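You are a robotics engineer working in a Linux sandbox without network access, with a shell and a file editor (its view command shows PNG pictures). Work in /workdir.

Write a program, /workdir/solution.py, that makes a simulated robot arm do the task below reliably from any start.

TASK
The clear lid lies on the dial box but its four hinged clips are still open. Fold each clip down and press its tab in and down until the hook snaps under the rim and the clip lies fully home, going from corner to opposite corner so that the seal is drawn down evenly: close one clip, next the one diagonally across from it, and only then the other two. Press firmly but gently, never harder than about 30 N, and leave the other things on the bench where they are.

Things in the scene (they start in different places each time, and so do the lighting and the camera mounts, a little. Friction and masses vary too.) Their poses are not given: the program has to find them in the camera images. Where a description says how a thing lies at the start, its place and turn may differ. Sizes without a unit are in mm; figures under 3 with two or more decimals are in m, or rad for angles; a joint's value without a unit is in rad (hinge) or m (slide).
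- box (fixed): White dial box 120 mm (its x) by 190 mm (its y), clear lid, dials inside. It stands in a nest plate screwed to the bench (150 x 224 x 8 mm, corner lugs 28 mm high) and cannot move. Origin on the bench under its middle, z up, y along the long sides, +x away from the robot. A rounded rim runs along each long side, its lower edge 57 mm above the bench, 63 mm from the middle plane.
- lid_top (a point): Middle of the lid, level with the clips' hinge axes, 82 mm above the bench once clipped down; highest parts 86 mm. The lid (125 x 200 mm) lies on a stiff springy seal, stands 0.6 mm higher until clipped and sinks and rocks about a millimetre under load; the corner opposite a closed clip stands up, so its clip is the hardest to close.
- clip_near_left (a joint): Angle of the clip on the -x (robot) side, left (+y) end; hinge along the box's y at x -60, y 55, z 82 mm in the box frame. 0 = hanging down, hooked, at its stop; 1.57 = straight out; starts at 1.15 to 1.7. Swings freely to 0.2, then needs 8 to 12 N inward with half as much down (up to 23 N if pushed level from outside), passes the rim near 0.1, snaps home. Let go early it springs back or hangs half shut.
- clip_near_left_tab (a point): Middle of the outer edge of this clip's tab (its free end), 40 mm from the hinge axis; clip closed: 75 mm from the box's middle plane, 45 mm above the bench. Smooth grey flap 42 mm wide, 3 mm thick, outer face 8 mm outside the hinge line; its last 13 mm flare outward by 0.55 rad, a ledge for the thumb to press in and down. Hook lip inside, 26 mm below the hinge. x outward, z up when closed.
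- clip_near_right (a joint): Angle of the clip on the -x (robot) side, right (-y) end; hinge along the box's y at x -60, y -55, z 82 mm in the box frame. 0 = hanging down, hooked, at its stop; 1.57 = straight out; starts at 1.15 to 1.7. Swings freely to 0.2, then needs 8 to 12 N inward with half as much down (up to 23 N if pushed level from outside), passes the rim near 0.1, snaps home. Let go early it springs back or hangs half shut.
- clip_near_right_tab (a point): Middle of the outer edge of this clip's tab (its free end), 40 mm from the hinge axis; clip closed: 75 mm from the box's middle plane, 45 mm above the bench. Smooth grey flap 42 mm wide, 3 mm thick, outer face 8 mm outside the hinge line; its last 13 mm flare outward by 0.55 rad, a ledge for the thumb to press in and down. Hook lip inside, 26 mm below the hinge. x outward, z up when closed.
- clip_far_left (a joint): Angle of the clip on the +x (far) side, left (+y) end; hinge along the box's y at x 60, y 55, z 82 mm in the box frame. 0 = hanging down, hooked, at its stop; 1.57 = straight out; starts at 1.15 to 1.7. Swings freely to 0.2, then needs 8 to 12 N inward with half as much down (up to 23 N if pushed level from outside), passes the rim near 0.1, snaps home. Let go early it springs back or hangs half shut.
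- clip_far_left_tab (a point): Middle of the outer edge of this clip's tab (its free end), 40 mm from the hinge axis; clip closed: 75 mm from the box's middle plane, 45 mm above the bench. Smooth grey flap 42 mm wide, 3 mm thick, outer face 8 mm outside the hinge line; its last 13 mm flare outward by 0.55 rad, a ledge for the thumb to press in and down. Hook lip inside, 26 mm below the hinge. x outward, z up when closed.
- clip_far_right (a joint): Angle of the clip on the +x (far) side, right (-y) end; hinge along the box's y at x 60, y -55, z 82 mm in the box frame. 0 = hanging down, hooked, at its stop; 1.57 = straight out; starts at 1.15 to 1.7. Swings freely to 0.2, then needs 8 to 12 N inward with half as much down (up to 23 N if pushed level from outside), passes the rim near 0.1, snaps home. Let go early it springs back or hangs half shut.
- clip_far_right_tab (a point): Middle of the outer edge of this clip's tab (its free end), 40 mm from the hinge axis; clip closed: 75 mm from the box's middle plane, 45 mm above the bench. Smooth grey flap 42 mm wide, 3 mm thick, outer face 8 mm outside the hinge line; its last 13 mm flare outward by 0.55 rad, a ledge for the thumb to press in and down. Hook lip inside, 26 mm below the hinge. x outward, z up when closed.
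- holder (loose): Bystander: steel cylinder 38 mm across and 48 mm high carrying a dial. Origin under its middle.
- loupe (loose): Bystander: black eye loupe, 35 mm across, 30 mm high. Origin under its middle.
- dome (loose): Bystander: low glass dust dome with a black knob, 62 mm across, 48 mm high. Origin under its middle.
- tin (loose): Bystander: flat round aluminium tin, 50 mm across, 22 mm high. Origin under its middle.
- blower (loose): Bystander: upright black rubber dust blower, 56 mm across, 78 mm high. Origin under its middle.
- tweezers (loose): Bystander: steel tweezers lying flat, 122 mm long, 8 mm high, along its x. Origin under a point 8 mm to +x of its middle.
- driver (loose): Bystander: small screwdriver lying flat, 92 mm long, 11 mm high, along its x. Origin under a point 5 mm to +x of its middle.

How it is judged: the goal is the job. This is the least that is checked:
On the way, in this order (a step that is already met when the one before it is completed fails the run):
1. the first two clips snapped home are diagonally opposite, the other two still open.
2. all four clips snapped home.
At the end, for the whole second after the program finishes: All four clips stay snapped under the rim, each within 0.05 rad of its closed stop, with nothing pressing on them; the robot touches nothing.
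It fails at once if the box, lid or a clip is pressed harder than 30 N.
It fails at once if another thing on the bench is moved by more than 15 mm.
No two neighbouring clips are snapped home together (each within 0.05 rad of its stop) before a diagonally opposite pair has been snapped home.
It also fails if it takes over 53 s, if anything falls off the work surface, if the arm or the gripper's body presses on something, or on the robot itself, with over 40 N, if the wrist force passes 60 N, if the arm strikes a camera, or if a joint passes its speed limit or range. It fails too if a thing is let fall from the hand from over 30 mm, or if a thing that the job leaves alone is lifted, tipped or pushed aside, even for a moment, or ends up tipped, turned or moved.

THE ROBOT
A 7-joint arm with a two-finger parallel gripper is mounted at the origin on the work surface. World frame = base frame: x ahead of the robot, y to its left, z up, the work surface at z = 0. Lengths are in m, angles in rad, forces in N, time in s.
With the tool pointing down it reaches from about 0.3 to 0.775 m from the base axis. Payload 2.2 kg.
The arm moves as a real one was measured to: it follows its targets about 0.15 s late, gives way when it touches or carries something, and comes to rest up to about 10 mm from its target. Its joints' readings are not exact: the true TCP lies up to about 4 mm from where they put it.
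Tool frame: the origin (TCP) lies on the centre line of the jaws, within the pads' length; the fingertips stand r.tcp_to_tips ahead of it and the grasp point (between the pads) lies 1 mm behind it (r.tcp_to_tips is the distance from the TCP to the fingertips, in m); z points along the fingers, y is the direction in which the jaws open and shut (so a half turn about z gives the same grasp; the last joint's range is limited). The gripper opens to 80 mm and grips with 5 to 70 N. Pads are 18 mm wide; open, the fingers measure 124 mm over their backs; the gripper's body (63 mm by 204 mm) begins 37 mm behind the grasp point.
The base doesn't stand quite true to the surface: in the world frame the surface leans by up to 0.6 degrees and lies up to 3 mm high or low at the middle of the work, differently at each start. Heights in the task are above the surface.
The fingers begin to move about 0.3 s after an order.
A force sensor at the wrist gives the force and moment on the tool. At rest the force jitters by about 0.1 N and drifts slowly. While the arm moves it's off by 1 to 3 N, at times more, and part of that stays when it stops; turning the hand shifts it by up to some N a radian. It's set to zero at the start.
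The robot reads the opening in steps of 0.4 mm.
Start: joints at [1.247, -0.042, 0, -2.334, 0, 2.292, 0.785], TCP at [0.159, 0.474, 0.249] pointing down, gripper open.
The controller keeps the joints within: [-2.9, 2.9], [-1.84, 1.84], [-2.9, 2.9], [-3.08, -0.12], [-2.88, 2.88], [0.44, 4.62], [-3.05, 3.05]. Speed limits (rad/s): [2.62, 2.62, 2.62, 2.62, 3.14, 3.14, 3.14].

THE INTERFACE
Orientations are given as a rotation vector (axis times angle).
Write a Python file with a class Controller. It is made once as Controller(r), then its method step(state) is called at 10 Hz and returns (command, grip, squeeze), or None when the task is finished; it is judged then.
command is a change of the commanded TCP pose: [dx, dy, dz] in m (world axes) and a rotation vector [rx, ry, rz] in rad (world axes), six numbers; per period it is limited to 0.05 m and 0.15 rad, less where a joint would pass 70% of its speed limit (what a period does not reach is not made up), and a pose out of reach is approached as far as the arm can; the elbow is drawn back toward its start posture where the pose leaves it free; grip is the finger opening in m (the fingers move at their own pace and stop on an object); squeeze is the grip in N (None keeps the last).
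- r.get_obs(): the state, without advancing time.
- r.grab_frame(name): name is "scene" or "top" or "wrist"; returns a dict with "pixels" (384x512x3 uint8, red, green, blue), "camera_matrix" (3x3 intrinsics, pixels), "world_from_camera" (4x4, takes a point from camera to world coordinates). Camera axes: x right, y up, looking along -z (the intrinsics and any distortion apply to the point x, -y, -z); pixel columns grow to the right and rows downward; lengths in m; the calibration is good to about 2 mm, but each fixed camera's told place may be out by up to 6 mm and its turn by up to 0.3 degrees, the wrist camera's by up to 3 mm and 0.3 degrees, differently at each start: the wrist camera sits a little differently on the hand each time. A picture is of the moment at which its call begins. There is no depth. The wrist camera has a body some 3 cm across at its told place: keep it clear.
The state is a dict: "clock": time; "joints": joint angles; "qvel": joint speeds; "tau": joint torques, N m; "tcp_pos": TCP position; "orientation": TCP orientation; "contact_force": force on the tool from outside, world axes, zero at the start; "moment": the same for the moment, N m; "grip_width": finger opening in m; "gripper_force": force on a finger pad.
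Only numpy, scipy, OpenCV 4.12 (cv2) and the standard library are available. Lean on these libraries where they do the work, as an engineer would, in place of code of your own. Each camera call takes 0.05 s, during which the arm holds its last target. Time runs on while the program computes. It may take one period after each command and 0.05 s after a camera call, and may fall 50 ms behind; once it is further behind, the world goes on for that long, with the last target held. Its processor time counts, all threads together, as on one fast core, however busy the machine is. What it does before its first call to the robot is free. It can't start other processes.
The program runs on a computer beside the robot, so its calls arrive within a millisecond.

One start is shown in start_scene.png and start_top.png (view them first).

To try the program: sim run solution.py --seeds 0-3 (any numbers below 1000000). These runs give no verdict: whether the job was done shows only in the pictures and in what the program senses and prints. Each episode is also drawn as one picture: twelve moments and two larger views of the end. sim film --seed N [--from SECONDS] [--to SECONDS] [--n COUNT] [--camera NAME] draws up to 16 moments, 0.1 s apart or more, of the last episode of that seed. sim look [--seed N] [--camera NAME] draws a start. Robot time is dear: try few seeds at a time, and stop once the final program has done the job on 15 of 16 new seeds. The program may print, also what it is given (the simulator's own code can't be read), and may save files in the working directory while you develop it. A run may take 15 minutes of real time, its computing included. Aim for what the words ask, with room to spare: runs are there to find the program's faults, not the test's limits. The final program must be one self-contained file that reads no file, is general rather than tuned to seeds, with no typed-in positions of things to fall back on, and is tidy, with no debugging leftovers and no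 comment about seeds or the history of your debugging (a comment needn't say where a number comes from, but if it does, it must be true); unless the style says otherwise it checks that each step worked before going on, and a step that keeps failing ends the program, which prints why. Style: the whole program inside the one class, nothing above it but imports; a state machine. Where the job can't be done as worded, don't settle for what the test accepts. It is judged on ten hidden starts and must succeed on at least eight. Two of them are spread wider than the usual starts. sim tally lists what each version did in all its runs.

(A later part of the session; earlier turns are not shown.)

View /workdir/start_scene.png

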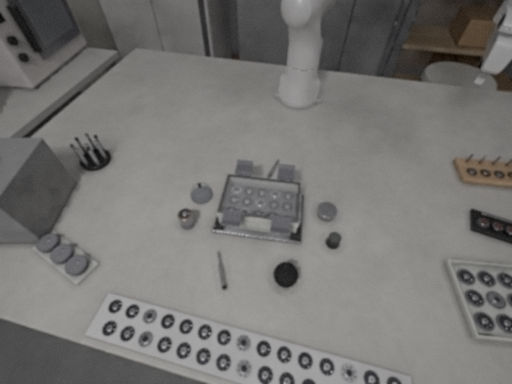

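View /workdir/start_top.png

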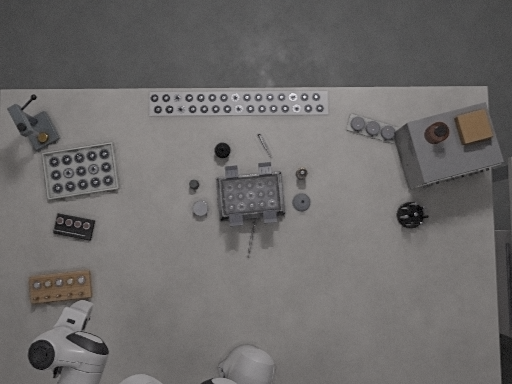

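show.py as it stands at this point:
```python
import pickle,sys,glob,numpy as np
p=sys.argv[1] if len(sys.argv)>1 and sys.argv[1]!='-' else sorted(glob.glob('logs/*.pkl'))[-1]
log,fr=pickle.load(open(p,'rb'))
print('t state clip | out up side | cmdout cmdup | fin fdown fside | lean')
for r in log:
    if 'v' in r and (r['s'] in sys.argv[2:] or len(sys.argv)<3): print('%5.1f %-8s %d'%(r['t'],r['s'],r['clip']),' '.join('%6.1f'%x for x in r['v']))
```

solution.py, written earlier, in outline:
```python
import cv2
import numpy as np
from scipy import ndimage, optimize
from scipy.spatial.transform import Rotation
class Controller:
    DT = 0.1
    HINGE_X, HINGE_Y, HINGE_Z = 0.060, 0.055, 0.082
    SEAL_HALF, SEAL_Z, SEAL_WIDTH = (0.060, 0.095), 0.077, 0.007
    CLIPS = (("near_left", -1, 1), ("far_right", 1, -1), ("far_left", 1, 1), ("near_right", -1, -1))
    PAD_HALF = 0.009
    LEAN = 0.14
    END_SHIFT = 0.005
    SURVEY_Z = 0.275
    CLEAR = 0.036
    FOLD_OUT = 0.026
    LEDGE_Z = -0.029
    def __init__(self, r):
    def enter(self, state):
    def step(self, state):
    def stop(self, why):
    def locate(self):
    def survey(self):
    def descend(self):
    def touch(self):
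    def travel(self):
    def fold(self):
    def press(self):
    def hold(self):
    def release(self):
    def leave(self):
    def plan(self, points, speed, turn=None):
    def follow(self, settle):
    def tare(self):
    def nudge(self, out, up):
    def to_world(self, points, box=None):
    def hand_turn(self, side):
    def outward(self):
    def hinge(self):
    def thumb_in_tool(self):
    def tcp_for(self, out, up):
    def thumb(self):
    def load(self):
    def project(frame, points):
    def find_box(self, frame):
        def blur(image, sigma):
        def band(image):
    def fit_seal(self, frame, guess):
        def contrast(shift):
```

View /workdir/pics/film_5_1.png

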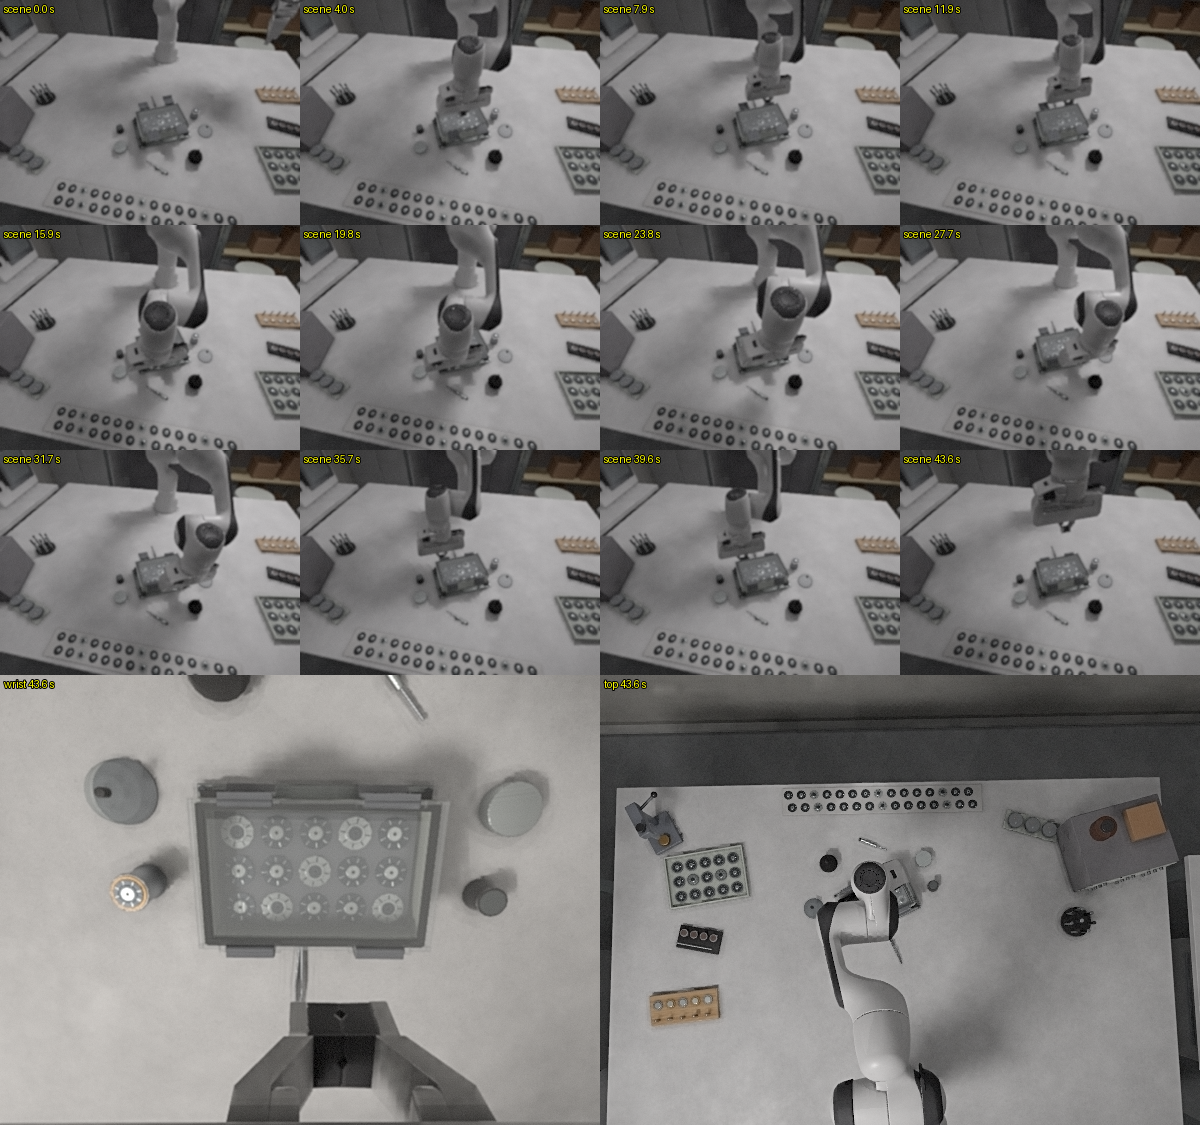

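```bash
cd /workdir; for s in $(seq 24 99); do p=$(sim look --seed $s --camera top | awk '{print $2}'); mv $p tops/$s.png; done
cat > vis2.py <<'E'
import numpy as np, cv2, pickle
from solution import Controller as C
def find(frame,w):
    cell, half = 0.003, 45
    xs, ys = np.arange(0.22, 0.88, cell), np.arange(-0.48, 0.48, cell)
    grid = np.stack(np.meshgrid(xs, ys, [.082], indexing="ij"), -1)[:, :, 0]
    grey = cv2.remap(cv2.cvtColor(frame["pixels"], cv2.COLOR_RGB2GRAY),C.project(frame, grid).astype(np.float32), None, cv2.INTER_LINEAR,borderMode=cv2.BORDER_REPLICATE)
    bench = cv2.medianBlur(grey, 121) + 1.0
    def blur(image, sigma): return cv2.GaussianBlur(image.astype(np.float32), (0, 0), sigma)
    def band(image): return blur(image, 1) - 0.8 * blur(image, 10)
    shade=blur(grey, 0.8) / bench
    dark = band(np.clip((0.96 - shade) / 0.15, 0, 1))
    busy = blur(np.clip(abs(shade-blur(shade,2))/0.05,0,1),3)
    u, v = np.mgrid[-half:half + 1, -half:half + 1] * cell
    found = []
    for yaw in np.radians(np.arange(-90, 90, 3)):
        x = abs(u * np.cos(yaw) + v * np.sin(yaw)); y = abs(v * np.cos(yaw) - u * np.sin(yaw))
        outline = (x < 0.065) & (y < 0.105) | (x < 0.098) & (abs(y - .055) < 0.021)
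        dials = (x < 0.046) & (y < 0.082)
        m = cv2.matchTemplate(dark, band(outline - 0.4 * dials), cv2.TM_CCOEFF_NORMED)+w*cv2.matchTemplate(busy, blur(outline,3), cv2.TM_CCOEFF_NORMED)
        found.append(m/(1+w))
    M=np.array(found); k,i,j=np.unravel_index(M.argmax(),M.shape); s=M.max()
    M[max(k-5,0):k+6,max(i-8,0):i+9,max(j-8,0):j+9]=0
    return s,xs[i+half],ys[j+half],-90+3*k,M.max()
f=dict(pickle.load(open('d/probe0.pkl','rb'))[0][1])
for w in (0,0.5,1):
    o=[]
    for i in range(100):
        f['pixels']=cv2.imread(f'tops/{i}.png')[...,::-1].copy(); o.append(find(f,w))
    o=np.array(o); print(w,'score',o[:,0].min(),'margins',np.sort(o[:,0]-o[:,4])[:6].round(3),o[:,1:4].min(0),o[:,1:4].max(0))
a=np.radians(o[:,3]); rad=np.max([np.hypot(o[:,1]+.097*np.cos(a)-s*.06*np.sin(a),o[:,2]+.097*np.sin(a)+s*.06*np.cos(a)) for s in(-1,1)],0)
for key in (rad,o[:,3],o[:,2]):
    k=np.argsort(key); print([(int(i),round(float(key[i]),3)) for i in np.r_[k[:4],k[-5:]]])
im=[]
for i in range(24,100):
    s,x,y,yaw,_=o[i];yaw=np.radians(yaw); a=cv2.imread(f'tops/{i}.png')
    P=np.array([[1,1],[1,-1],[-1,-1],[-1,1]])*[.0625,.1]@np.array([[np.cos(yaw),np.sin(yaw)],[-np.sin(yaw),np.cos(yaw)]])+[x,y]
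    cv2.polylines(a,[np.int32(C.project(f,np.c_[P,[.082]*4])*16)],True,(0,0,255),1,cv2.LINE_AA,4); im.append(a[120:260,160:350])
im+=[im[0]*0]*4
cv2.imwrite('z.png',cv2.vconcat([cv2.hconcat(im[i:i+10]) for i in range(0,80,10)]))
E
python3 vis2.py
```

View /workdir/z.png

```text
0 score 0.3980616331100464 margins [0.001 0.001 0.003 0.005 0.016 0.016] [  0.385  -0.21  -42.   ] [ 0.622  0.291 39.   ]
0.5 score 0.44517841935157776 margins [0.015 0.035 0.043 0.045 0.048 0.051] [  0.508  -0.207 -42.   ] [ 0.619  0.225 39.   ]
1 score 0.449270099401474 margins [0.004 0.033 0.034 0.039 0.043 0.043] [  0.511  -0.204 -90.   ] [ 0.619  0.225 39.   ]
[(32, 0.607), (64, 0.625), (49, 0.629), (75, 0.632), (97, 0.724), (60, 0.724), (20, 0.726), (46, 0.728), (18, 0.734)]
[(32, -90.0), (11, -42.0), (40, -42.0), (55, -39.0), (70, 33.0), (97, 33.0), (63, 36.0), (61, 39.0), (37, 39.0)]
[(43, -0.204), (92, -0.192), (31, -0.189), (46, -0.183), (61, 0.15), (41, 0.153), (8, 0.165), (95, 0.171), (63, 0.225)]
```

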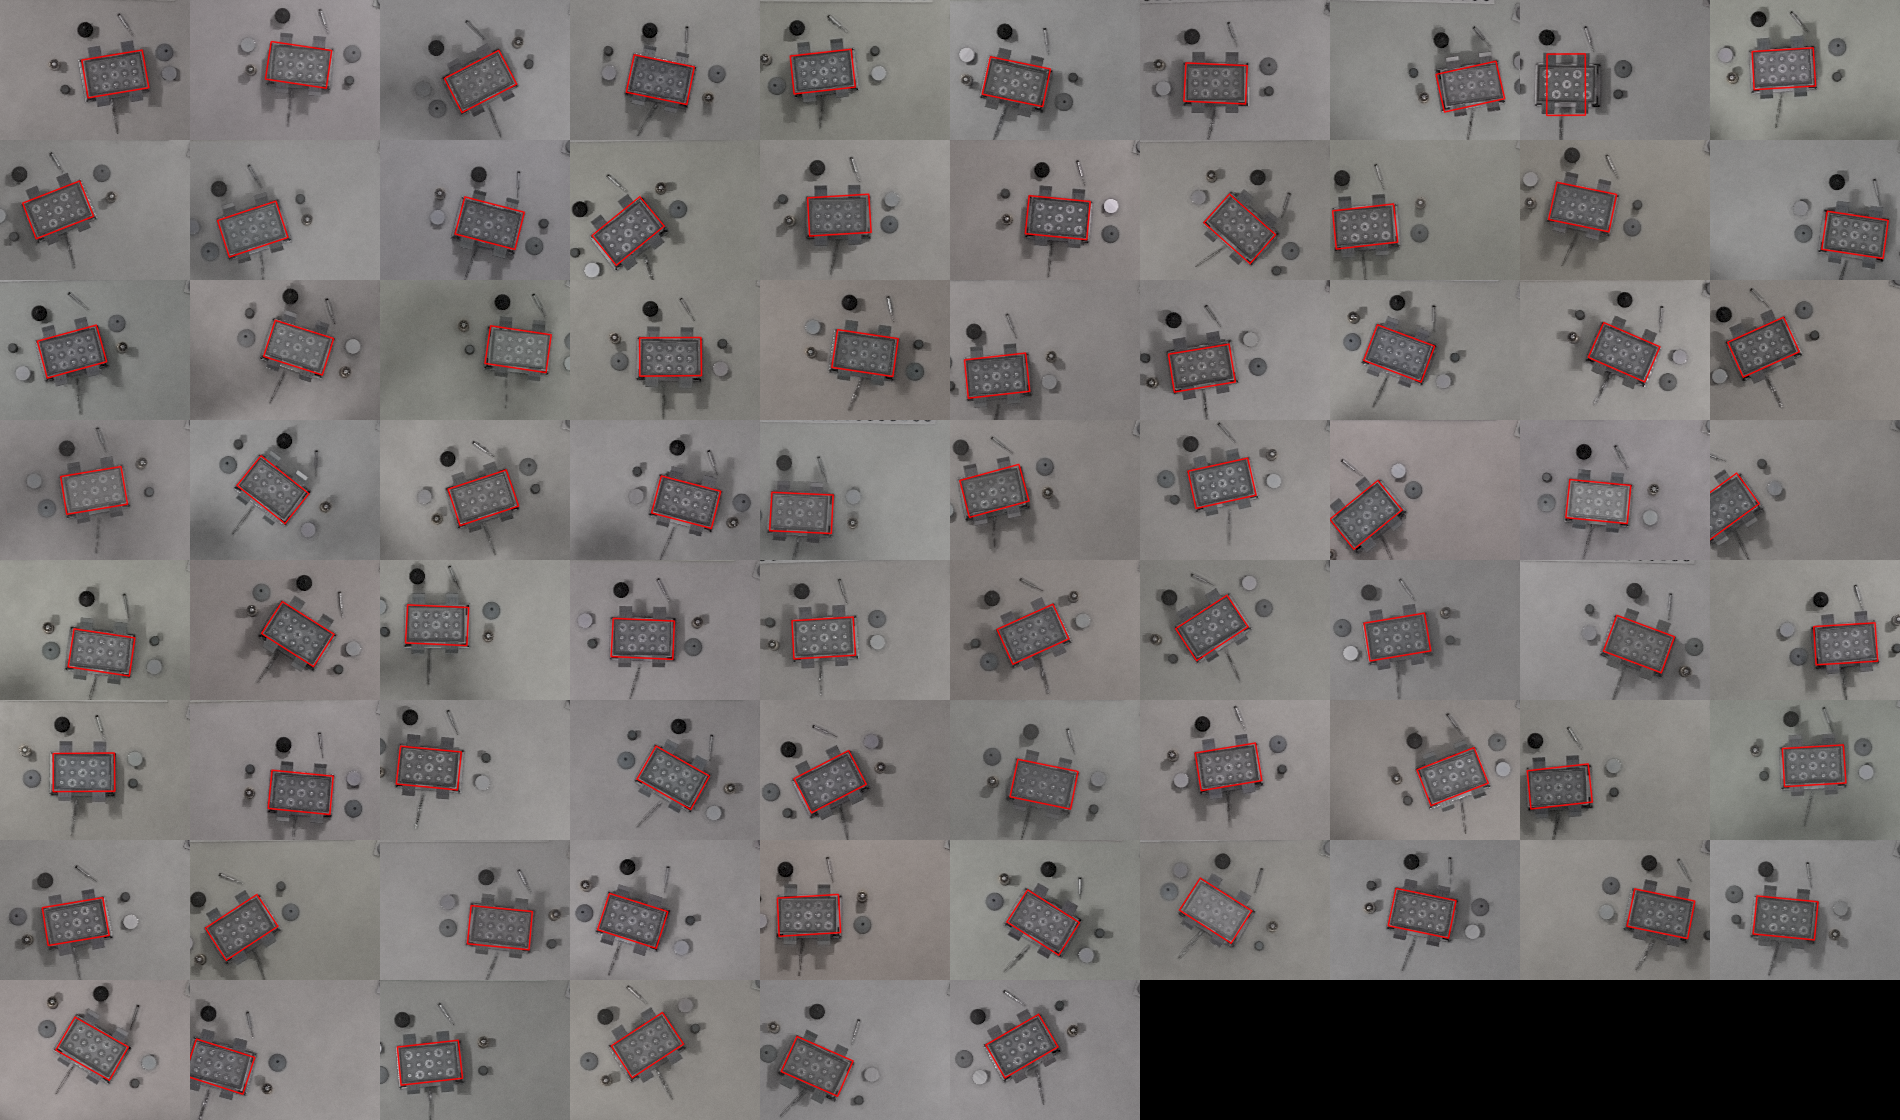

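```bash
cd /workdir; cat > solution.py <<'E'
"""Snap the four clips of the dial box shut, one diagonal pair first."""
import cv2
import numpy as np
from scipy import ndimage, optimize
from scipy.spatial.transform import Rotation


class Controller:
    """State machine that uses the shut fingers as a thumb.

    locate -> survey -> descend -> touch finds the box (top camera, wrist camera, a touch on the
    lid). Then, for each clip: travel -> fold -> approach -> press -> release. Last comes leave.

    The box pose is (x, y, z, yaw). Near a clip, a place is given as (out, up) from its hinge.
    The thumb is the lower edge of the fingertips that faces the box.
    """

    DT = 0.1
    TIME_LIMIT = 53.0
    TRIES = 3

    # The box, in its own frame.
    HINGE_X, HINGE_Y, HINGE_Z = 0.060, 0.055, 0.082
    LID_LIFT = 0.0006
    SEAL_HALF, SEAL_Z, SEAL_WIDTH = (0.060, 0.095), 0.077, 0.007
    CLIPS = (("near left", -1, 1), ("far right", 1, -1), ("far left", 1, 1), ("near right", -1, -1))
    LEDGE_NORMAL = np.array([np.cos(0.6), np.sin(0.6)])

    # The thumb's way.
    PAD_HALF = 0.009
    LEAN = 0.14          # fingers point a little inward, so that only their tips touch
    END_SHIFT = 0.005    # off the clip's middle, to keep the hand off the open neighbour
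    SURVEY_Z = 0.275
    CLEAR_UP = 0.040
    FOLD_OUT = 0.026
    LEDGE = (0.018, -0.028)   # middle of the tab's ledge where the clip begins to resist
    LEDGE_SLOPE = 0.5
    LOWEST_UP = -0.035        # any lower and the thumb leaves the ledge
    DEEPEST_OUT = 0.002

    # Forces.
    CONTACT_N = 2.5
    BLOCKED_N = 10.0
    SEAT_N = 15.0
    MOST_N = 23.0
    DOWN_SHARE = 0.55
    GIVE = 0.0001        # m/N that fingers, clip and lid yield

    def __init__(self, r):
        self.r = r
        obs = r.get_obs()
        self.target = np.array(obs["tcp_pos"])
        self.turn = Rotation.from_rotvec(obs["orientation"])
        self.trim = np.zeros(3)
        self.zero = np.zeros(3)
        self.readings = []
        self.clip = 0
        self.failures = 0
        self.ending = "All four clips are snapped home."
        self.enter(self.locate)

    def step(self, state):
        self.clock = state["clock"]
        self.pos = np.array(state["tcp_pos"])
        self.rot = Rotation.from_rotvec(state["orientation"])
        self.readings = self.readings[-2:] + [np.array(state["contact_force"])]
        self.force = self.readings[-1] - self.zero
        target, turn = self.target.copy(), self.turn
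        while self.state is not None:
            self.tick += 1
            self.state()
            if self.tick:
                return np.r_[self.target - target, (self.turn * turn.inv()).as_rotvec()], 0.0, 40.0
        print(self.ending)
        return None

    def enter(self, state):
        """Switch state; the new one runs within the same period."""
        self.state, self.tick = state, 0

    def retry(self, why, state):
        """Try a failed step again from `state`, or withdraw once it has failed too often."""
        self.failures += 1
        if self.failures < self.TRIES and self.clock < self.TIME_LIMIT - 5:
            print(f"Trying again: {why}.")
            self.enter(state)
        else:
            self.ending = f"Stopped: {why}."
            self.enter(self.leave)

    def succeed(self, state):
        self.failures = 0
        self.enter(state)

    # States: finding the box

    def locate(self):
        self.candidates = self.find_box(self.r.grab_frame("top"))
        self.enter(self.survey)

    def survey(self):
        if self.tick == 1:
            self.box = self.candidates[self.failures]
            self.plan([self.to_world([0, 0, self.SURVEY_Z])], 0.3, self.hand_turn(0))
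        if self.follow(settle=3):
            contrast, box = self.fit_seal(self.r.grab_frame("wrist"), self.box)
            if contrast.min() > 0.2 and contrast.mean() > 0.7 and abs(box[2]) < 0.012:
                self.box = box
                self.succeed(self.descend)
            else:
                self.retry("the wrist camera does not see the lid's seal", self.survey)

    def descend(self):
        if self.tick == 1:
            self.plan([self.to_world([0, 0, self.HINGE_Z + 0.014 + self.r.tcp_to_tips])], 0.18)
        if self.follow(settle=3):
            self.tare()
            self.enter(self.touch)

    def touch(self):
        """Feel for the lid, whose height decides where the thumb meets the ledges."""
        bench = self.pos[2] - self.r.tcp_to_tips - self.HINGE_Z - self.LID_LIFT
        touching = self.force[2] > 3.5
        if touching and abs(bench - self.box[2]) < 0.007:
            self.box[2] = bench
            self.succeed(self.travel)
        elif touching or bench < self.box[2] - 0.008 or self.tick > 35:
            self.retry("the lid is not at the height at which it was seen", self.descend)
        else:
            self.target[2] -= 0.0015

    # States: closing one clip

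    def travel(self):
        if self.tick == 1:
            above = self.tcp_for(self.FOLD_OUT, self.CLEAR_UP)
            self.plan([np.r_[(self.target - self.trim)[:2], above[2]], above], 0.16, self.clip_turn())
        if self.follow(settle=2):
            self.tare()
            self.enter(self.fold)

    def fold(self):
        """Swing the clip down through its free range."""
        if self.tick == 1:
            self.plan([self.tcp_for(self.FOLD_OUT, self.ledge_line(self.FOLD_OUT))], 0.05)
        if np.linalg.norm(self.force) > self.BLOCKED_N:
            self.retry(f"the {self.clip_name()} clip does not swing down freely", self.travel)
        elif self.follow(settle=2):
            self.tare()
            self.enter(self.approach)

    def approach(self):
        """Move in and down, steering for the ledge, until the hook meets the rim."""
        out, up = self.thumb()
        error = self.ledge_line(out) - up
        if self.tick == 1:
            self.height_error = error
        if self.load() @ self.LEDGE_NORMAL > self.CONTACT_N:
            self.enter(self.press)
        elif out < self.DEEPEST_OUT or self.tick > 35:
            self.retry(f"the thumb missed the {self.clip_name()} clip", self.travel)
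        else:
            self.nudge(-0.0015, 0.3 * error + 0.7 * (error - self.height_error))
            self.height_error = error

    def press(self):
        """Raise the force, in and down, until the clip has snapped and sits firmly on its stop."""
        inward, down = load = self.load()
        if self.tick == 1:
            self.first_target = self.target.copy()
            self.first_opening = self.opening()
        self.stroke = self.first_opening - self.opening()
        self.snapped = self.stroke > 0.004
        limit = self.SEAT_N if self.snapped else self.MOST_N
        if np.linalg.norm(load) > limit or self.thumb()[0] < self.DEEPEST_OUT or self.tick > 45:
            self.enter(self.release)
            return
        sink = 0.0004 + np.clip(0.00025 * (self.DOWN_SHARE * inward - down), -0.0008, 0.001)
        self.nudge(-0.0013, -sink if self.thumb()[1] > self.LOWEST_UP else 0.0)

    def release(self):
        """Take the force off and check that the clip does not follow the thumb back out."""
        if self.tick == 1:
            self.home_opening = self.opening()
            self.spring_back = 0.0
        if self.load() @ self.LEDGE_NORMAL > self.CONTACT_N:
            self.spring_back = self.opening() - self.home_opening
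        way = self.first_target + 0.020 * self.outward() + [0, 0, 0.012] - self.target
        self.target += way * min(1.0, 0.005 / (np.linalg.norm(way) + 1e-9))
        if self.opening() - self.home_opening < 0.007 and self.tick < 20:
            return
        if not self.snapped:
            self.retry(f"the {self.clip_name()} clip did not snap", self.travel)
        elif self.spring_back > 0.004:
            self.retry(f"the {self.clip_name()} clip sprang back", self.travel)
        else:
            self.clip += 1
            self.succeed(self.travel if self.clip < len(self.CLIPS) else self.leave)

    def leave(self):
        if self.tick == 1:
            self.plan([self.target - self.trim + [0, 0, 0.09]], 0.12)
        if self.follow(settle=2):
            self.enter(None)

    # Motion and force

    def plan(self, points, speed, turn=None):
        """Lay an eased path through `points` at the mean `speed`, turning the hand on the way."""
        self.path = [self.target - self.trim]
        self.turn_from = self.turn
        self.turn_by = np.zeros(3) if turn is None else (turn * self.turn.inv()).as_rotvec()
        least = max(4, np.linalg.norm(self.turn_by) / 0.08 / len(points))
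        for point in points:
            start = self.path[-1]
            n = int(np.ceil(max(least, np.linalg.norm(point - start) / (speed * self.DT))))
            self.path.extend(start + np.outer(self.ease(np.arange(1, n + 1) / n), point - start))

    def follow(self, settle):
        """Advance along the path, trimming out the arm's sag; True `settle` periods after its end."""
        last = len(self.path) - 1
        now, late, later = (self.path[np.clip(self.tick - lag, 0, last)] for lag in (0, 2, 3))
        if self.tick > 3 and np.linalg.norm(late - later) < 0.008:
            self.trim = np.clip(self.trim + 0.2 * ((late + later) / 2 - self.pos), -0.012, 0.012)
        self.target = now + self.trim
        self.turn = Rotation.from_rotvec(self.turn_by * self.ease(min(self.tick / last, 1.0))) * self.turn_from
        return self.tick > last + settle

    @staticmethod
    def ease(u):
        return u * u * (3 - 2 * u)

    def nudge(self, out, up):
        self.target += out * self.outward() + [0, 0, up]

    def tare(self):
        self.zero = np.mean(self.readings, axis=0)
        self.force = self.readings[-1] - self.zero

    def load(self):
        """Force that the thumb puts on the clip, as (inward, down)."""
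        return np.array([self.force @ self.outward(), self.force[2]])

    # Geometry

    def to_world(self, points, box=None):
        box = self.box if box is None else box
        c, s = np.cos(box[3]), np.sin(box[3])
        return np.asarray(points) @ [[c, s, 0], [-s, c, 0], [0, 0, 1]] + box[:3]

    def clip_name(self):
        return self.CLIPS[self.clip][0]

    def side(self):
        return self.CLIPS[self.clip][1]

    def outward(self):
        return self.side() * np.array([np.cos(self.box[3]), np.sin(self.box[3]), 0])

    def hinge(self):
        _, side, end = self.CLIPS[self.clip]
        return self.to_world([side * self.HINGE_X, end * (self.HINGE_Y + self.END_SHIFT), self.HINGE_Z])

    def hand_turn(self, lean):
        return Rotation.from_euler("xyz", [np.pi, lean, self.box[3]])

    def clip_turn(self):
        """Hand orientation at the clip; leaning costs reach, so it is reduced far from the base."""
        reach = np.linalg.norm((self.hinge() + self.FOLD_OUT * self.outward())[:2])
        return self.hand_turn(self.side() * np.interp(reach, [0.71, 0.75], [self.LEAN, 0.05]))

    def thumb_in_tool(self):
        return [-self.side() * self.PAD_HALF, 0, self.r.tcp_to_tips]

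    def tcp_for(self, out, up):
        return self.hinge() + out * self.outward() + [0, 0, up] - self.clip_turn().apply(self.thumb_in_tool())

    def thumb(self):
        offset = self.pos + self.rot.apply(self.thumb_in_tool()) - self.hinge()
        return np.array([offset @ self.outward(), offset[2]])

    def ledge_line(self, out):
        """Height of the thumb on its way in to the ledge."""
        return self.LEDGE[1] + self.LEDGE_SLOPE * np.clip(out - self.LEDGE[0], -0.004, 0.008)

    def opening(self):
        """Place of the thumb along the ledge's normal, with the elastic give taken out."""
        return (self.thumb() + self.GIVE * self.load()) @ self.LEDGE_NORMAL

    # Vision

    @staticmethod
    def project(frame, points):
        pose = frame["world_from_camera"]
        seen = (points - pose[:3, 3]) @ pose[:3, :3] * [1, -1, -1]
        return (seen @ frame["camera_matrix"].T)[..., :2] / seen[..., 2:]

    @staticmethod
    def blur(image, sigma):
        return cv2.GaussianBlur(image.astype(np.float32), (0, 0), sigma)

    def find_box(self, frame):
        """Likely box poses, best first: its dark, busy outline matched in a plan of the arm's reach."""
        cell, half = 0.003, 45
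        xs, ys = np.arange(0.22, 0.88, cell), np.arange(-0.48, 0.48, cell)
        yaws = np.radians(np.arange(-75, 76, 3))
        grid = np.stack(np.meshgrid(xs, ys, [self.HINGE_Z], indexing="ij"), -1)[:, :, 0]
        grey = cv2.remap(cv2.cvtColor(frame["pixels"], cv2.COLOR_RGB2GRAY),
                         self.project(frame, grid).astype(np.float32), None, cv2.INTER_LINEAR,
                         borderMode=cv2.BORDER_REPLICATE)

        def band_pass(image):
            return self.blur(image, 1) - 0.8 * self.blur(image, 10)

        shade = self.blur(grey, 0.8) / (cv2.medianBlur(grey, 121) + 1.0)
        dark = band_pass(np.clip((0.96 - shade) / 0.15, 0, 1))
        busy = self.blur(np.clip(abs(shade - self.blur(shade, 2)) / 0.05, 0, 1), 3)
        u, v = np.mgrid[-half:half + 1, -half:half + 1] * cell
        scores = []
        for yaw in yaws:
            x = abs(u * np.cos(yaw) + v * np.sin(yaw))
            y = abs(v * np.cos(yaw) - u * np.sin(yaw))
            outline = ((x < 0.065) & (y < 0.105)) | ((x < 0.098) & (abs(y - self.HINGE_Y) < 0.021))
            dials = (x < 0.046) & (y < 0.082)
            scores.append(cv2.matchTemplate(dark, band_pass(outline - 0.4 * dials), cv2.TM_CCOEFF_NORMED)
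                          + 0.5 * cv2.matchTemplate(busy, self.blur(outline, 3), cv2.TM_CCOEFF_NORMED))
        scores = np.array(scores)
        poses = []
        for _ in range(self.TRIES):
            k, i, j = np.unravel_index(scores.argmax(), scores.shape)
            poses.append(np.array([xs[i + half], ys[j + half], 0.0, yaws[k]]))
            scores[max(k - 3, 0):k + 4, max(i - 8, 0):i + 9, max(j - 8, 0):j + 9] = -1
        return poses

    def fit_seal(self, frame, guess):
        """Fit the box pose to the dark seal under the lid; also gives each side's contrast."""
        image = np.log(self.blur(cv2.cvtColor(frame["pixels"], cv2.COLOR_RGB2GRAY), 0.8) + 10)
        half_x, half_y = self.SEAL_HALF
        along_ends = np.linspace(-0.05, 0.05, 16)
        beside_clips = np.r_[np.linspace(-0.028, 0.028, 12), -0.088, -0.083, 0.083, 0.088]
        edge = np.array([[[x, s * half_y, self.SEAL_Z] for x in along_ends] for s in (-1, 1)]
                        + [[[s * half_x, y, self.SEAL_Z] for y in beside_clips] for s in (-1, 1)])
        normal = np.array([[0, -1, 0], [0, 1, 0], [-1, 0, 0], [1, 0, 0]])[:, None]
        probes = np.array([edge + (border + gap) * normal
                           for border in (0, -self.SEAL_WIDTH) for gap in (0.0015, -0.0015)])
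        scale = np.array([0.001, 0.001, 0.002, 0.01])

        def contrast(shift):
            uv = self.project(frame, self.to_world(probes, guess + shift * scale))
            outside, outer, inner, inside = ndimage.map_coordinates(
                image, [uv[..., 1], uv[..., 0]], order=1, mode="nearest")
            return (np.tanh((outside - outer) / 0.25) + 0.5 * np.tanh((inside - inner) / 0.25)).mean(axis=1)

        def cost(shift):
            return -contrast(shift).mean()

        starts = np.mgrid[-24:25:3, -24:25:3, 0:1, -9:10:3].reshape(4, -1).T.astype(float)
        simplex = np.r_[np.zeros((1, 4)), 1.5 * np.eye(4)]
        fits = [optimize.minimize(cost, start, method="Nelder-Mead",
                                  options={"initial_simplex": start + simplex, "xatol": 0.05, "fatol": 1e-3})
                for start in sorted(starts, key=cost)[:3]]
        best = min(fits, key=lambda fit: fit.fun).x
        return contrast(best), guess + best * scale
E
cat > mkdev.sh <<'E'
cat solution.py > dev.py
cat >> dev.py <<'F'

import pickle, time
Base=Controller
class Rec:
    def __init__(s,r): s.r=r; s.frames=[]; s.tcp_to_tips=r.tcp_to_tips
    def get_obs(s): return s.r.get_obs()
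    def grab_frame(s,n):
        f=s.r.grab_frame(n); s.frames.append((n,f)); return f
class Controller(Base):
    def __init__(s,r):
        super().__init__(Rec(r)); s.log=[]; s.name='/workdir/logs/%d.pkl'%(time.time()*1000); s.saved=False
    def fit_seal(s,f,g):
        c,b=super().fit_seal(f,g); print('seal',c.round(2),b.round(4),'coarse err',(b-g).round(4)); return c,b
    def leave(s):
        if s.tick==1: s.plan([s.target-s.trim+[0,0,.09]],.12)
        if s.follow(0): s.views=[(-.155,0),(.02,0)]; s.enter(s.inspect)
    def inspect(s):
        if s.tick==1: s.plan([s.to_world([s.views[0][0],0,.17])],.15,s.hand_turn(0) if len(s.views)==1 else s.hand_turn(-0.5))
        if s.follow(4):
            s.r.grab_frame('wrist'); s.views.pop(0); s.enter(s.inspect if s.views else None)
    def step(s,st):
        out=super().step(st)
        row=dict(t=st['clock'],s=s.state.__name__ if s.state else None,clip=s.clip,st=st,f=s.force.copy(),target=s.target.copy(),box=s.box.copy(),trim=s.trim.copy())
        if s.clip<4:
            o=s.outward(); side=np.cross([0,0,1],o); d=s.target+s.turn.apply(s.thumb_in_tool())-s.hinge()
            row['v']=[*np.array(s.thumb())*1e3,(s.pos-s.hinge())@side*1e3,d@o*1e3,d[2]*1e3,*s.load(),s.force@side,np.degrees(np.arcsin(-s.rot.apply([0,0,1])@o)),s.opening()*1e3]
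        row['k']={k:getattr(s,k,None) for k in('stroke','spring_back')}
        s.log.append(row)
        if out is None or (st['clock']>52 and not s.saved):
            s.saved=True; pickle.dump((s.log,s.r.frames),open(s.name,'wb')); print(s.name)
        return out
F
E
cat > summ.py <<'E'
import pickle,sys,glob,numpy as np
np.set_printoptions(precision=1,suppress=True,linewidth=200)
for p in sorted(glob.glob('logs/*.pkl'))[-int(sys.argv[1]):]:
    log,fr=pickle.load(open(p,'rb')); b=log[-1]['box']
    z0=[r['box'][2] for r in log if r['s']=='touch'][0]
    print(p,'box %.3f %.3f yaw %.0f touch-vision %.1f; done at %.1f'%(b[0],b[1],np.degrees(b[3]),(b[2]-z0)*1e3,[r['t'] for r in log if r['s']=='leave'][0]))
    for c in range(4):
        g=lambda s:np.array([r['v'] for r in log if r['clip']==c and r['s']==s])
        P,A,F,L=g('press'),g('approach'),g('fold'),g('release')
        if not len(P): continue
        k=[r['k'] for r in log if r['clip']==c and r['s']=='release'][-1]
        d=np.diff(P[:,9]); j=d.argmin(); pk=P[:j+1,5].argmax()
        print('  ',c,'foldF %.1f'%np.linalg.norm(F[:,5:8],axis=1).max(),'contact',P[0,:3],'peak',P[pk,5:7],'jump %.1f'%-d[j],'end',L[0,:3],L[0,5:8],'lean %.1f'%L[0,8],'maxF %.1f'%np.linalg.norm(np.r_[P,L][:,5:8],axis=1).max(),'stroke %.1f back %.1f'%(k['stroke']*1e3,k['spring_back']*1e3),'ticks',len(A),len(P),len(L))
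E
sh mkdev.sh; sim run dev.py --seeds 18,37; python3 summ.py 2; python3 show.py - approach press release | head -150
```

```text
seed 18: ran (37.79 s, 0.19 s of it while the program computed)
  peaks (forces smoothed over 0.04 s; joint_speed as a share of its limit): {'wrist_N': 16.23, 'joint_speed': 0.69}
  printed:
    seal [1.25 1.21 1.16 0.58] [ 0.5952 -0.0178  0.0043 -0.5865] coarse err [-0.0028 -0.0058  0.0043 -0.0105]
    All four clips are snapped home.
    /workdir/logs/1799224960811.pkl
seed 37: ran (37.65 s, 0.05 s of it while the program computed)
  peaks (forces smoothed over 0.04 s; joint_speed as a share of its limit): {'wrist_N': 17.01, 'joint_speed': 0.7}
  printed:
    seal [1.31 1.29 1.27 0.92] [ 0.5302  0.1059 -0.0046  0.6314] coarse err [-0.0048  0.0009 -0.0046 -0.0492]
    All four clips are snapped home.
    /workdir/logs/1799224960810.pkl
seed 18 drawn, picture: /workdir/pics/film_7_18.png
seed 37 drawn, picture: /workdir/pics/film_7_37.png
2 run
logs/1799224960810.pkl box 0.530 0.106 yaw 36 touch-vision 1.7; done at 32.9
   0 foldF 3.1 contact [ 16.2 -27.2   0.8] peak [5.8 2.7] jump 2.0 end [  8.8 -29.8   1. ] [14.1  6.8 -0.8] lean 7.2 maxF 16.3 stroke 6.4 back 0.2 ticks 8 16 9
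   1 foldF 2.0 contact [ 17.  -26.4  -4.7] peak [6.9 2.4] jump 3.3 end [  9.6 -31.2  -4.6] [14.2  6.2 -0.1] lean 6.2 maxF 15.6 stroke 7.6 back 0.6 ticks 15 19 9
   2 foldF 1.8 contact [ 15.7 -27.1  -2.5] peak [5.3 2.5] jump 3.7 end [  9.1 -31.2  -2.5] [14.3  6.5  0.3] lean 6.3 maxF 15.7 stroke 6.5 back 0.6 ticks 16 18 9
   3 foldF 2.0 contact [ 16.7 -27.4   0.4] peak [6.3 2.6] jump 2.9 end [  9.8 -29.8   0.5] [14.   6.6 -1.4] lean 7.1 maxF 16.4 stroke 5.9 back 0.1 ticks 8 15 9
logs/1799224960811.pkl box 0.595 -0.018 yaw -34 touch-vision -2.5; done at 33.0
   0 foldF 2.2 contact [ 15.6 -27.9  -0.9] peak [7.5 3.2] jump 3.3 end [  8.1 -31.2  -1.1] [13.3  7.1  1.9] lean 7.2 maxF 15.5 stroke 7.0 back 0.2 ticks 9 13 9
   1 foldF 1.7 contact [ 17.8 -26.2   4.6] peak [8.4 2.7] jump 4.1 end [ 10.8 -31.1   4.6] [14.   6.5 -0.1] lean 6.3 maxF 15.9 stroke 7.3 back 0.6 ticks 15 18 9
   2 foldF 2.6 contact [ 18.1 -26.2   3.9] peak [6.4 2.2] jump 3.7 end [ 11.2 -30.4   3.8] [13.8  6.2 -0.7] lean 6.8 maxF 15.2 stroke 6.8 back 0.7 ticks 15 17 8
   3 foldF 2.2 contact [ 14.7 -28.4  -1. ] peak [6.3 3. ] jump 2.7 end [  8.  -31.3  -1.1] [13.   7.9  0.9] lean 7.2 maxF 15.6 stroke 6.0 back 0.1 ticks 10 12 9
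t state clip | out up side | cmdout cmdup | fin fdown fside | lean
  8.6 approach 0   25.6  -24.5   -0.7   16.8  -26.6    0.4    0.4   -0.3    6.8    7.3
  8.7 approach 0   25.3  -24.4   -0.9   15.3  -26.8    0.8    0.6    0.2    6.8    7.2
  8.8 approach 0   24.7  -24.0   -1.0   13.8  -27.4    0.6    0.3   -0.6    6.9    6.9
  8.9 approach 0   23.6  -23.5   -1.0   12.3  -28.7    0.5   -0.1   -0.3    7.0    6.2
  9.0 approach 0   22.3  -23.5   -0.9   10.8  -29.9    0.2    0.9    0.1    7.0    5.2
  9.1 approach 0   21.0  -24.2   -0.9    9.3  -30.5    1.1    0.9   -0.4    7.1    3.8
  9.2 approach 0   19.6  -25.4   -0.8    7.8  -30.7    0.5    0.2    0.3    7.1    1.9
  9.3 approach 0   17.9  -26.5   -0.9    6.3  -30.9    0.6    0.8   -0.8    7.1   -0.1
  9.4 approach 0   16.4  -27.3   -0.9    4.8  -31.3    0.9    0.4    0.1    7.1   -1.8
  9.5 press    0   15.6  -27.9   -0.9    3.5  -31.7    3.2    1.8    0.1    7.1   -2.5
  9.6 press    0   15.5  -27.9   -0.9    2.2  -32.2    3.8    1.8    0.4    7.1   -2.5
  9.7 press    0   15.3  -28.0   -0.9    0.9  -32.8    4.7    1.7    0.3    7.1   -2.7
  9.8 press    0   15.0  -28.3   -0.9   -0.4  -33.4    6.1    2.7    0.2    7.1   -3.0
  9.9 press    0   14.6  -28.6   -0.9   -1.7  -33.8    6.7    3.5    0.5    7.1   -3.3
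 10.0 press    0   14.2  -29.0   -0.9   -3.0  -34.4    7.5    3.5    0.6    7.1   -3.8
 10.1 press    0   13.6  -29.4   -0.9   -4.3  -35.0    7.5    3.2    0.2    7.1   -4.5
 10.2 press    0   12.7  -30.0   -0.8   -5.6  -35.7    6.8    2.4    0.1    7.1   -5.7
 10.3 press    0    9.9  -30.6   -0.9   -6.9  -36.4    1.4   -0.2    0.2    7.2   -9.0
 10.4 press    0    8.6  -31.5   -1.0   -8.2  -36.0   10.1    8.8    2.3    7.2   -9.3
 10.5 press    0    8.4  -31.4   -1.1   -9.5  -35.9   10.8    7.8    2.4    7.2   -9.4
 10.6 press    0    8.4  -31.3   -1.1  -10.8  -36.0   11.7    7.8    2.1    7.2   -9.4
 10.7 press    0    8.2  -31.3   -1.1  -12.1  -36.2   12.3    7.4    2.2    7.2   -9.4
 10.8 release  0    8.1  -31.2   -1.1   -7.5  -34.1   13.3    7.1    1.9    7.2   -9.4
 10.9 release  0    8.0  -31.2   -1.0   -3.0  -32.0   13.8    6.8    1.6    7.2   -9.5
 11.0 release  0    8.2  -31.2   -1.2    1.6  -30.0   12.5    6.9    2.9    7.2   -9.5
 11.1 release  0    8.4  -31.3   -1.3    6.1  -27.9   11.0    7.7    3.6    7.2   -9.4
 11.2 release  0    8.7  -31.2   -1.3   10.7  -25.8    8.4    7.1    3.6    7.2   -9.4
 11.3 release  0    9.3  -30.8   -1.5   15.2  -23.7    3.5    2.7    2.0    7.2   -9.3
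 11.4 release  0   10.1  -30.6   -2.5   19.8  -21.6    0.3    0.5    0.4    7.2   -8.9
 11.5 release  0   11.8  -29.9   -4.3   24.3  -19.6    0.0    0.5   -0.5    7.2   -7.1
 11.6 release  0   15.4  -28.7   -5.7   24.8  -19.3    0.1    0.9   -1.3    7.2   -3.4
 15.3 approach 1   26.8  -23.7    0.8   32.9  -27.1   -0.4   -0.4    0.1    8.6    8.7
 15.4 approach 1   27.0  -23.6    0.9   31.4  -27.3   -0.1   -0.3   -0.1    8.6    9.0
 15.5 approach 1   26.9  -23.6    1.2   29.9  -27.5   -0.5   -0.1   -0.3    8.6    8.8
 15.6 approach 1   26.7  -23.6    1.6   28.4  -27.6    0.0   -0.3   -0.2    8.7    8.7
 15.7 approach 1   26.3  -23.7    2.1   26.9  -27.6    0.2   -0.4   -0.3    8.7    8.3
 15.8 approach 1   25.4  -24.3    2.4   25.4  -27.3    0.3   -0.1    0.1    8.8    7.3
 15.9 approach 1   24.4  -25.3    2.6   23.9  -26.9   -0.0    0.7   -0.9    8.9    5.9
 16.0 approach 1   23.4  -26.2    2.9   22.4  -26.3    0.1    0.3   -0.0    8.9    4.6
 16.1 approach 1   22.7  -27.0    3.3   20.9  -25.6   -0.0   -0.1    0.1    8.9    3.5
 16.2 approach 1   22.0  -27.7    3.6   19.4  -24.9    0.0   -0.1    0.2    9.0    2.6
 16.3 approach 1   21.4  -28.2    4.0   17.9  -24.1    0.6   -0.2    0.3    9.0    1.8
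 16.4 approach 1   21.0  -28.3    4.2   16.4  -23.6    0.7    0.2   -0.2    8.9    1.4
 16.5 approach 1   20.3  -27.7    4.4   14.9  -24.1    1.3    0.1   -0.0    8.9    1.2
 16.6 approach 1   19.3  -26.7    4.6   13.4  -25.3    1.6    0.3   -0.5    8.8    1.0
 16.7 approach 1   18.3  -26.1    4.6   11.9  -26.7    2.0    0.4   -0.1    8.8    0.6
 16.8 press    1   17.8  -26.2    4.6   10.6  -27.3    3.1    0.7   -0.1    8.6    0.2
 16.9 press    1   17.5  -26.7    4.7    9.3  -27.6    3.8    2.6    0.1    8.4   -0.1
 17.0 press    1   17.3  -26.8    4.7    8.0  -28.0    4.4    2.2    0.1    8.2   -0.3
 17.1 press    1   17.2  -26.8    4.7    6.7  -28.6    5.6    2.4   -0.1    8.1   -0.4
 17.2 press    1   17.0  -27.1    4.7    5.4  -29.2    5.9    2.5    0.2    7.9   -0.6
 17.3 press    1   16.7  -27.2    4.7    4.1  -29.9    6.9    2.4    0.3    7.8   -0.9
 17.4 press    1   16.4  -27.5    4.7    2.8  -30.6    7.5    3.1    0.1    7.6   -1.2
 17.5 press    1   16.0  -27.9    4.7    1.5  -31.5    8.4    2.7    0.5    7.5   -1.8
 17.6 press    1   15.1  -28.6    4.7    0.2  -32.1    6.8    2.7    0.8    7.5   -2.9
 17.7 press    1   11.4  -30.9    4.8   -1.1  -32.3    8.6    5.5   -1.2    7.8   -7.0
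 17.8 press    1   11.6  -30.2    4.6   -2.4  -33.5    7.9    1.1    0.7    7.5   -6.8
 17.9 press    1   11.6  -30.6    4.7   -3.7  -34.2    8.4    3.6    0.2    7.4   -6.8
 18.0 press    1   11.5  -30.6    4.6   -5.0  -35.0    9.5    3.8    0.2    7.2   -6.8
 18.1 press    1   11.3  -30.7    4.6   -6.3  -35.6   10.2    4.5    0.3    7.1   -6.9
 18.2 press    1   11.3  -30.8    4.6   -7.6  -36.3   11.2    5.1    0.4    6.9   -6.9
 18.3 press    1   11.2  -30.8    4.6   -8.9  -37.0   11.7    5.3   -0.3    6.8   -6.9
 18.4 press    1   11.0  -30.9    4.6  -10.2  -37.7   12.4    5.5   -0.0    6.6   -7.0
 18.5 press    1   10.9  -31.0    4.6  -11.5  -38.3   13.1    6.3    0.1    6.4   -7.0
 18.6 release  1   10.8  -31.1    4.6   -7.1  -35.9   14.0    6.5   -0.1    6.3   -7.1
 18.7 release  1   10.8  -31.1    4.6   -2.7  -33.5   14.6    6.3   -0.3    6.1   -7.1
 18.8 release  1   11.0  -30.8    4.5    1.7  -31.1   13.0    4.3    0.6    6.1   -7.0
 18.9 release  1   11.3  -30.5    4.5    6.1  -28.7   10.1    2.7    0.9    6.0   -6.9
 19.0 release  1   11.7  -30.2    4.5   10.5  -26.4    7.0    0.8    0.6    6.0   -6.8
 19.1 release  1   12.1  -29.9    4.4   14.9  -24.0    4.6    0.1    0.9    6.0   -6.5
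 19.2 release  1   12.1  -28.8    4.2   19.3  -21.6    1.0   -0.3    0.4    6.3   -6.2
 19.3 release  1   12.4  -26.8    3.9   23.6  -19.2    0.5   -1.4    0.8    6.7   -4.9
 19.4 release  1   14.9  -23.3    3.8   28.0  -16.8    0.0   -0.1    0.1    6.9   -0.9
 22.4 approach 2   27.0  -23.5   -0.1   33.8  -27.2   -0.5    0.0    0.3    9.3    9.0
 22.5 approach 2   27.3  -23.4    0.1   32.3  -27.5   -0.1    0.2   -0.2    9.2    9.4
 22.6 approach 2   27.3  -23.4    0.0   30.8  -27.6   -0.0    0.1   -0.0    9.2    9.3
 22.7 approach 2   27.2  -23.4    0.2   29.3  -27.8    0.1   -0.0   -0.2    9.2    9.2
 22.8 approach 2   26.9  -23.5    0.6   27.8  -27.8    0.1    0.2    0.1    9.3    8.9
 22.9 approach 2   26.0  -24.1    1.0   26.3  -27.4    0.1    0.4    0.0    9.3    7.9
 23.0 approach 2   25.0  -25.1    1.4   24.8  -26.9   -0.5    0.8   -0.0    9.3    6.5
 23.1 approach 2   24.2  -26.1    1.8   23.3  -26.1   -0.1   -0.2    0.5    9.3    5.2
 23.2 approach 2   23.5  -26.8    2.3   21.8  -25.3   -0.3    0.0   -0.5    9.3    4.2
 23.3 approach 2   23.0  -27.4    2.8   20.3  -24.5    0.3    0.1   -0.3    9.3    3.5
 23.4 approach 2   22.4  -27.9    3.2   18.8  -23.8    0.4   -0.0    0.1    9.3    2.8
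 23.5 approach 2   21.6  -27.9    3.6   17.3  -23.6    0.0    0.3   -0.2    9.2    2.1
 23.6 approach 2   20.5  -27.2    3.8   15.8  -24.3    0.7    0.8   -0.4    9.2    1.7
 23.7 approach 2   19.3  -26.3    4.0   14.3  -25.6    0.8    0.9   -0.2    9.2    1.2
 23.8 approach 2   18.5  -25.9    3.9   12.8  -26.8    2.2    0.9   -0.3    9.1    0.9
 23.9 press    2   18.1  -26.2    3.9   11.5  -27.2    2.8    1.4    0.3    8.9    0.4
 24.0 press    2   17.8  -26.6    3.9   10.2  -27.5    3.3    2.2   -0.1    8.7    0.0
 24.1 press    2   17.6  -26.7    3.9    8.9  -28.0    4.3    2.3    0.1    8.6   -0.0
 24.2 press    2   17.3  -26.9    3.9    7.6  -28.5    5.3    2.4    0.2    8.4   -0.3
 24.3 press    2   17.0  -27.1    3.9    6.3  -29.0    5.3    2.3   -0.1    8.3   -0.7
 24.4 press    2   16.6  -27.4    3.9    5.0  -29.8    6.4    2.2    0.4    8.2   -1.1
 24.5 press    2   15.9  -27.9    3.9    3.7  -30.4    5.9    2.4   -0.2    8.1   -2.0
 24.6 press    2   13.1  -29.5    3.8    2.4  -30.6    0.6    1.2    0.0    8.3   -5.7
 24.7 press    2   12.4  -29.5    3.9    1.1  -31.6    6.2    1.0   -0.1    8.2   -5.9
 24.8 press    2   12.2  -29.6    3.9   -0.2  -32.2    7.3    3.2    0.1    8.0   -5.9
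 24.9 press    2   12.1  -29.7    3.8   -1.5  -32.9    7.8    2.9    0.1    7.9   -6.0
 25.0 press    2   11.9  -29.8    3.8   -2.8  -33.7    8.9    3.3    0.0    7.7   -6.1
 25.1 press    2   11.8  -29.9    3.8   -4.1  -34.4    9.5    4.0   -0.2    7.6   -6.1
 25.2 press    2   11.7  -30.0    3.8   -5.4  -35.1   10.4    4.5   -0.0    7.4   -6.2
 25.3 press    2   11.6  -30.1    3.8   -6.7  -35.8   11.2    4.9   -0.1    7.3   -6.2
 25.4 press    2   11.5  -30.2    3.8   -8.0  -36.5   11.8    5.1   -0.2    7.1   -6.3
 25.5 press    2   11.3  -30.3    3.9   -9.3  -37.3   12.7    5.7    0.1    7.0   -6.4
 25.6 release  2   11.2  -30.4    3.8   -4.9  -34.9   13.8    6.2   -0.7    6.8   -6.4
 25.7 release  2   11.2  -30.4    3.9   -0.5  -32.5   13.8    6.3   -0.1    6.7   -6.4
 25.8 release  2   11.4  -30.1    3.8    3.9  -30.2   12.6    4.3    0.6    6.6   -6.3
 25.9 release  2   11.8  -29.8    3.7    8.3  -27.8   10.3    2.6    0.9    6.6   -6.1
 26.0 release  2   12.3  -29.4    3.7   12.7  -25.5    6.9    0.7    0.5    6.5   -5.8
 26.1 release  2   12.6  -28.9    3.7   17.2  -23.1    3.1   -0.1   -0.4    6.5   -5.7
 26.2 release  2   12.5  -27.4    3.6   21.6  -20.8   -0.0    0.3    0.4    6.8   -5.2
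 26.3 release  2   12.9  -24.6    3.6   26.0  -18.4   -0.9    0.4   -0.0    7.2   -3.3
 29.9 approach 3   25.5  -25.0   -0.3   17.7  -26.7    0.2   -0.4    0.4    6.8    7.0
 30.0 approach 3   25.2  -24.9   -0.5   16.2  -26.7   -0.5   -0.3    0.2    6.8    6.7
 30.1 approach 3   24.6  -24.5   -0.7   14.7  -27.3   -0.3   -0.7    0.5    6.9    6.4
 30.2 approach 3   23.3  -23.9   -0.8   13.2  -28.6   -0.4   -0.2   -0.4    7.0    5.7
 30.3 approach 3   21.9  -23.5   -0.8   11.7  -30.1    0.1   -0.2   -0.4    7.1    4.8
 30.4 approach 3   20.8  -24.1   -0.7   10.2  -30.9    0.0   -0.3   -0.0    7.1    3.6
 30.5 approach 3   19.5  -25.3   -0.7    8.7  -31.1   -0.1   -0.0    0.4    7.1    1.8
 30.6 approach 3   17.9  -26.5   -0.8    7.2  -31.3   -0.6    0.1    0.7    7.1   -0.3
 30.7 approach 3   16.3  -27.4   -0.9    5.7  -31.6   -0.0   -0.3    0.1    7.1   -2.0
 30.8 approach 3   15.0  -28.0   -0.9    4.2  -32.1    1.7    0.4    0.3    7.2   -3.3
 30.9 press    3   14.7  -28.4   -1.0    2.9  -32.4    2.2    1.6    0.9    7.2   -3.6
 31.0 press    3   14.6  -28.4   -1.0    1.6  -32.9    3.6    1.5    0.8    7.2   -3.6
 31.1 press    3   14.4  -28.5   -1.0    0.3  -33.4    3.9    1.8    1.3    7.2   -3.8
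 31.2 press    3   14.1  -28.8   -1.0   -1.0  -33.7    4.8    2.9    1.2    7.2   -4.1
 31.3 press    3   13.7  -29.1   -1.0   -2.3  -34.2    6.0    3.0    1.0    7.2   -4.4
 31.4 press    3   13.4  -29.4   -1.1   -3.6  -34.8    6.2    2.6    1.4    7.2   -4.9
 31.5 press    3   12.8  -29.7   -1.1   -4.9  -35.3    6.3    3.0    1.6    7.2   -5.5
 31.6 press    3   11.7  -30.3   -1.1   -6.2  -35.9    5.1    2.0    0.9    7.2   -6.9
 31.7 press    3    8.1  -30.8   -1.2   -7.5  -36.6   10.1    4.3    0.9    7.3   -9.6
 31.8 press    3    8.2  -31.4   -1.2   -8.8  -36.5   11.1    8.0    2.3    7.3   -9.6
 31.9 press    3    8.2  -31.4   -1.2  -10.1  -36.4   11.7    8.6    1.6    7.3   -9.5
 32.0 press    3    8.1  -31.4   -1.1  -11.4  -36.5   12.6    8.1    1.1    7.2   -9.5
 32.1 release  3    8.0  -31.3   -1.1   -6.8  -34.4   13.0    7.9    0.9    7.2   -9.6
 32.2 release  3    7.9  -31.3   -1.1   -2.3  -32.3   13.6    7.7    1.0    7.2   -9.6
 32.3 release  3    8.0  -31.3   -1.3    2.3  -30.2   12.8    7.6    2.3    7.2   -9.6
 32.4 release  3    8.3  -31.4   -1.4    6.8  -28.1    9.7    8.6    3.1    7.2   -9.6
 32.5 release  3    8.8  -31.3   -1.5   11.3  -26.0    6.4    6.5    3.7    7.2   -9.5
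 32.6 release  3    9.4  -31.0   -1.7   15.9  -23.9    2.0    1.2    1.5    7.2   -9.5
 32.7 release  3   10.3  -31.0   -2.9   20.4  -21.8   -0.5   -0.4    0.3    7.2   -9.0
 32.8 release  3   12.7  -30.8   -4.4   24.2  -20.1   -0.6   -1.0   -0.9    7.2   -7.1
 32.9 release  3   16.5  -29.8   -5.1   24.2  -20.1   -0.4   -0.7    0.5    7.1   -3.3
```

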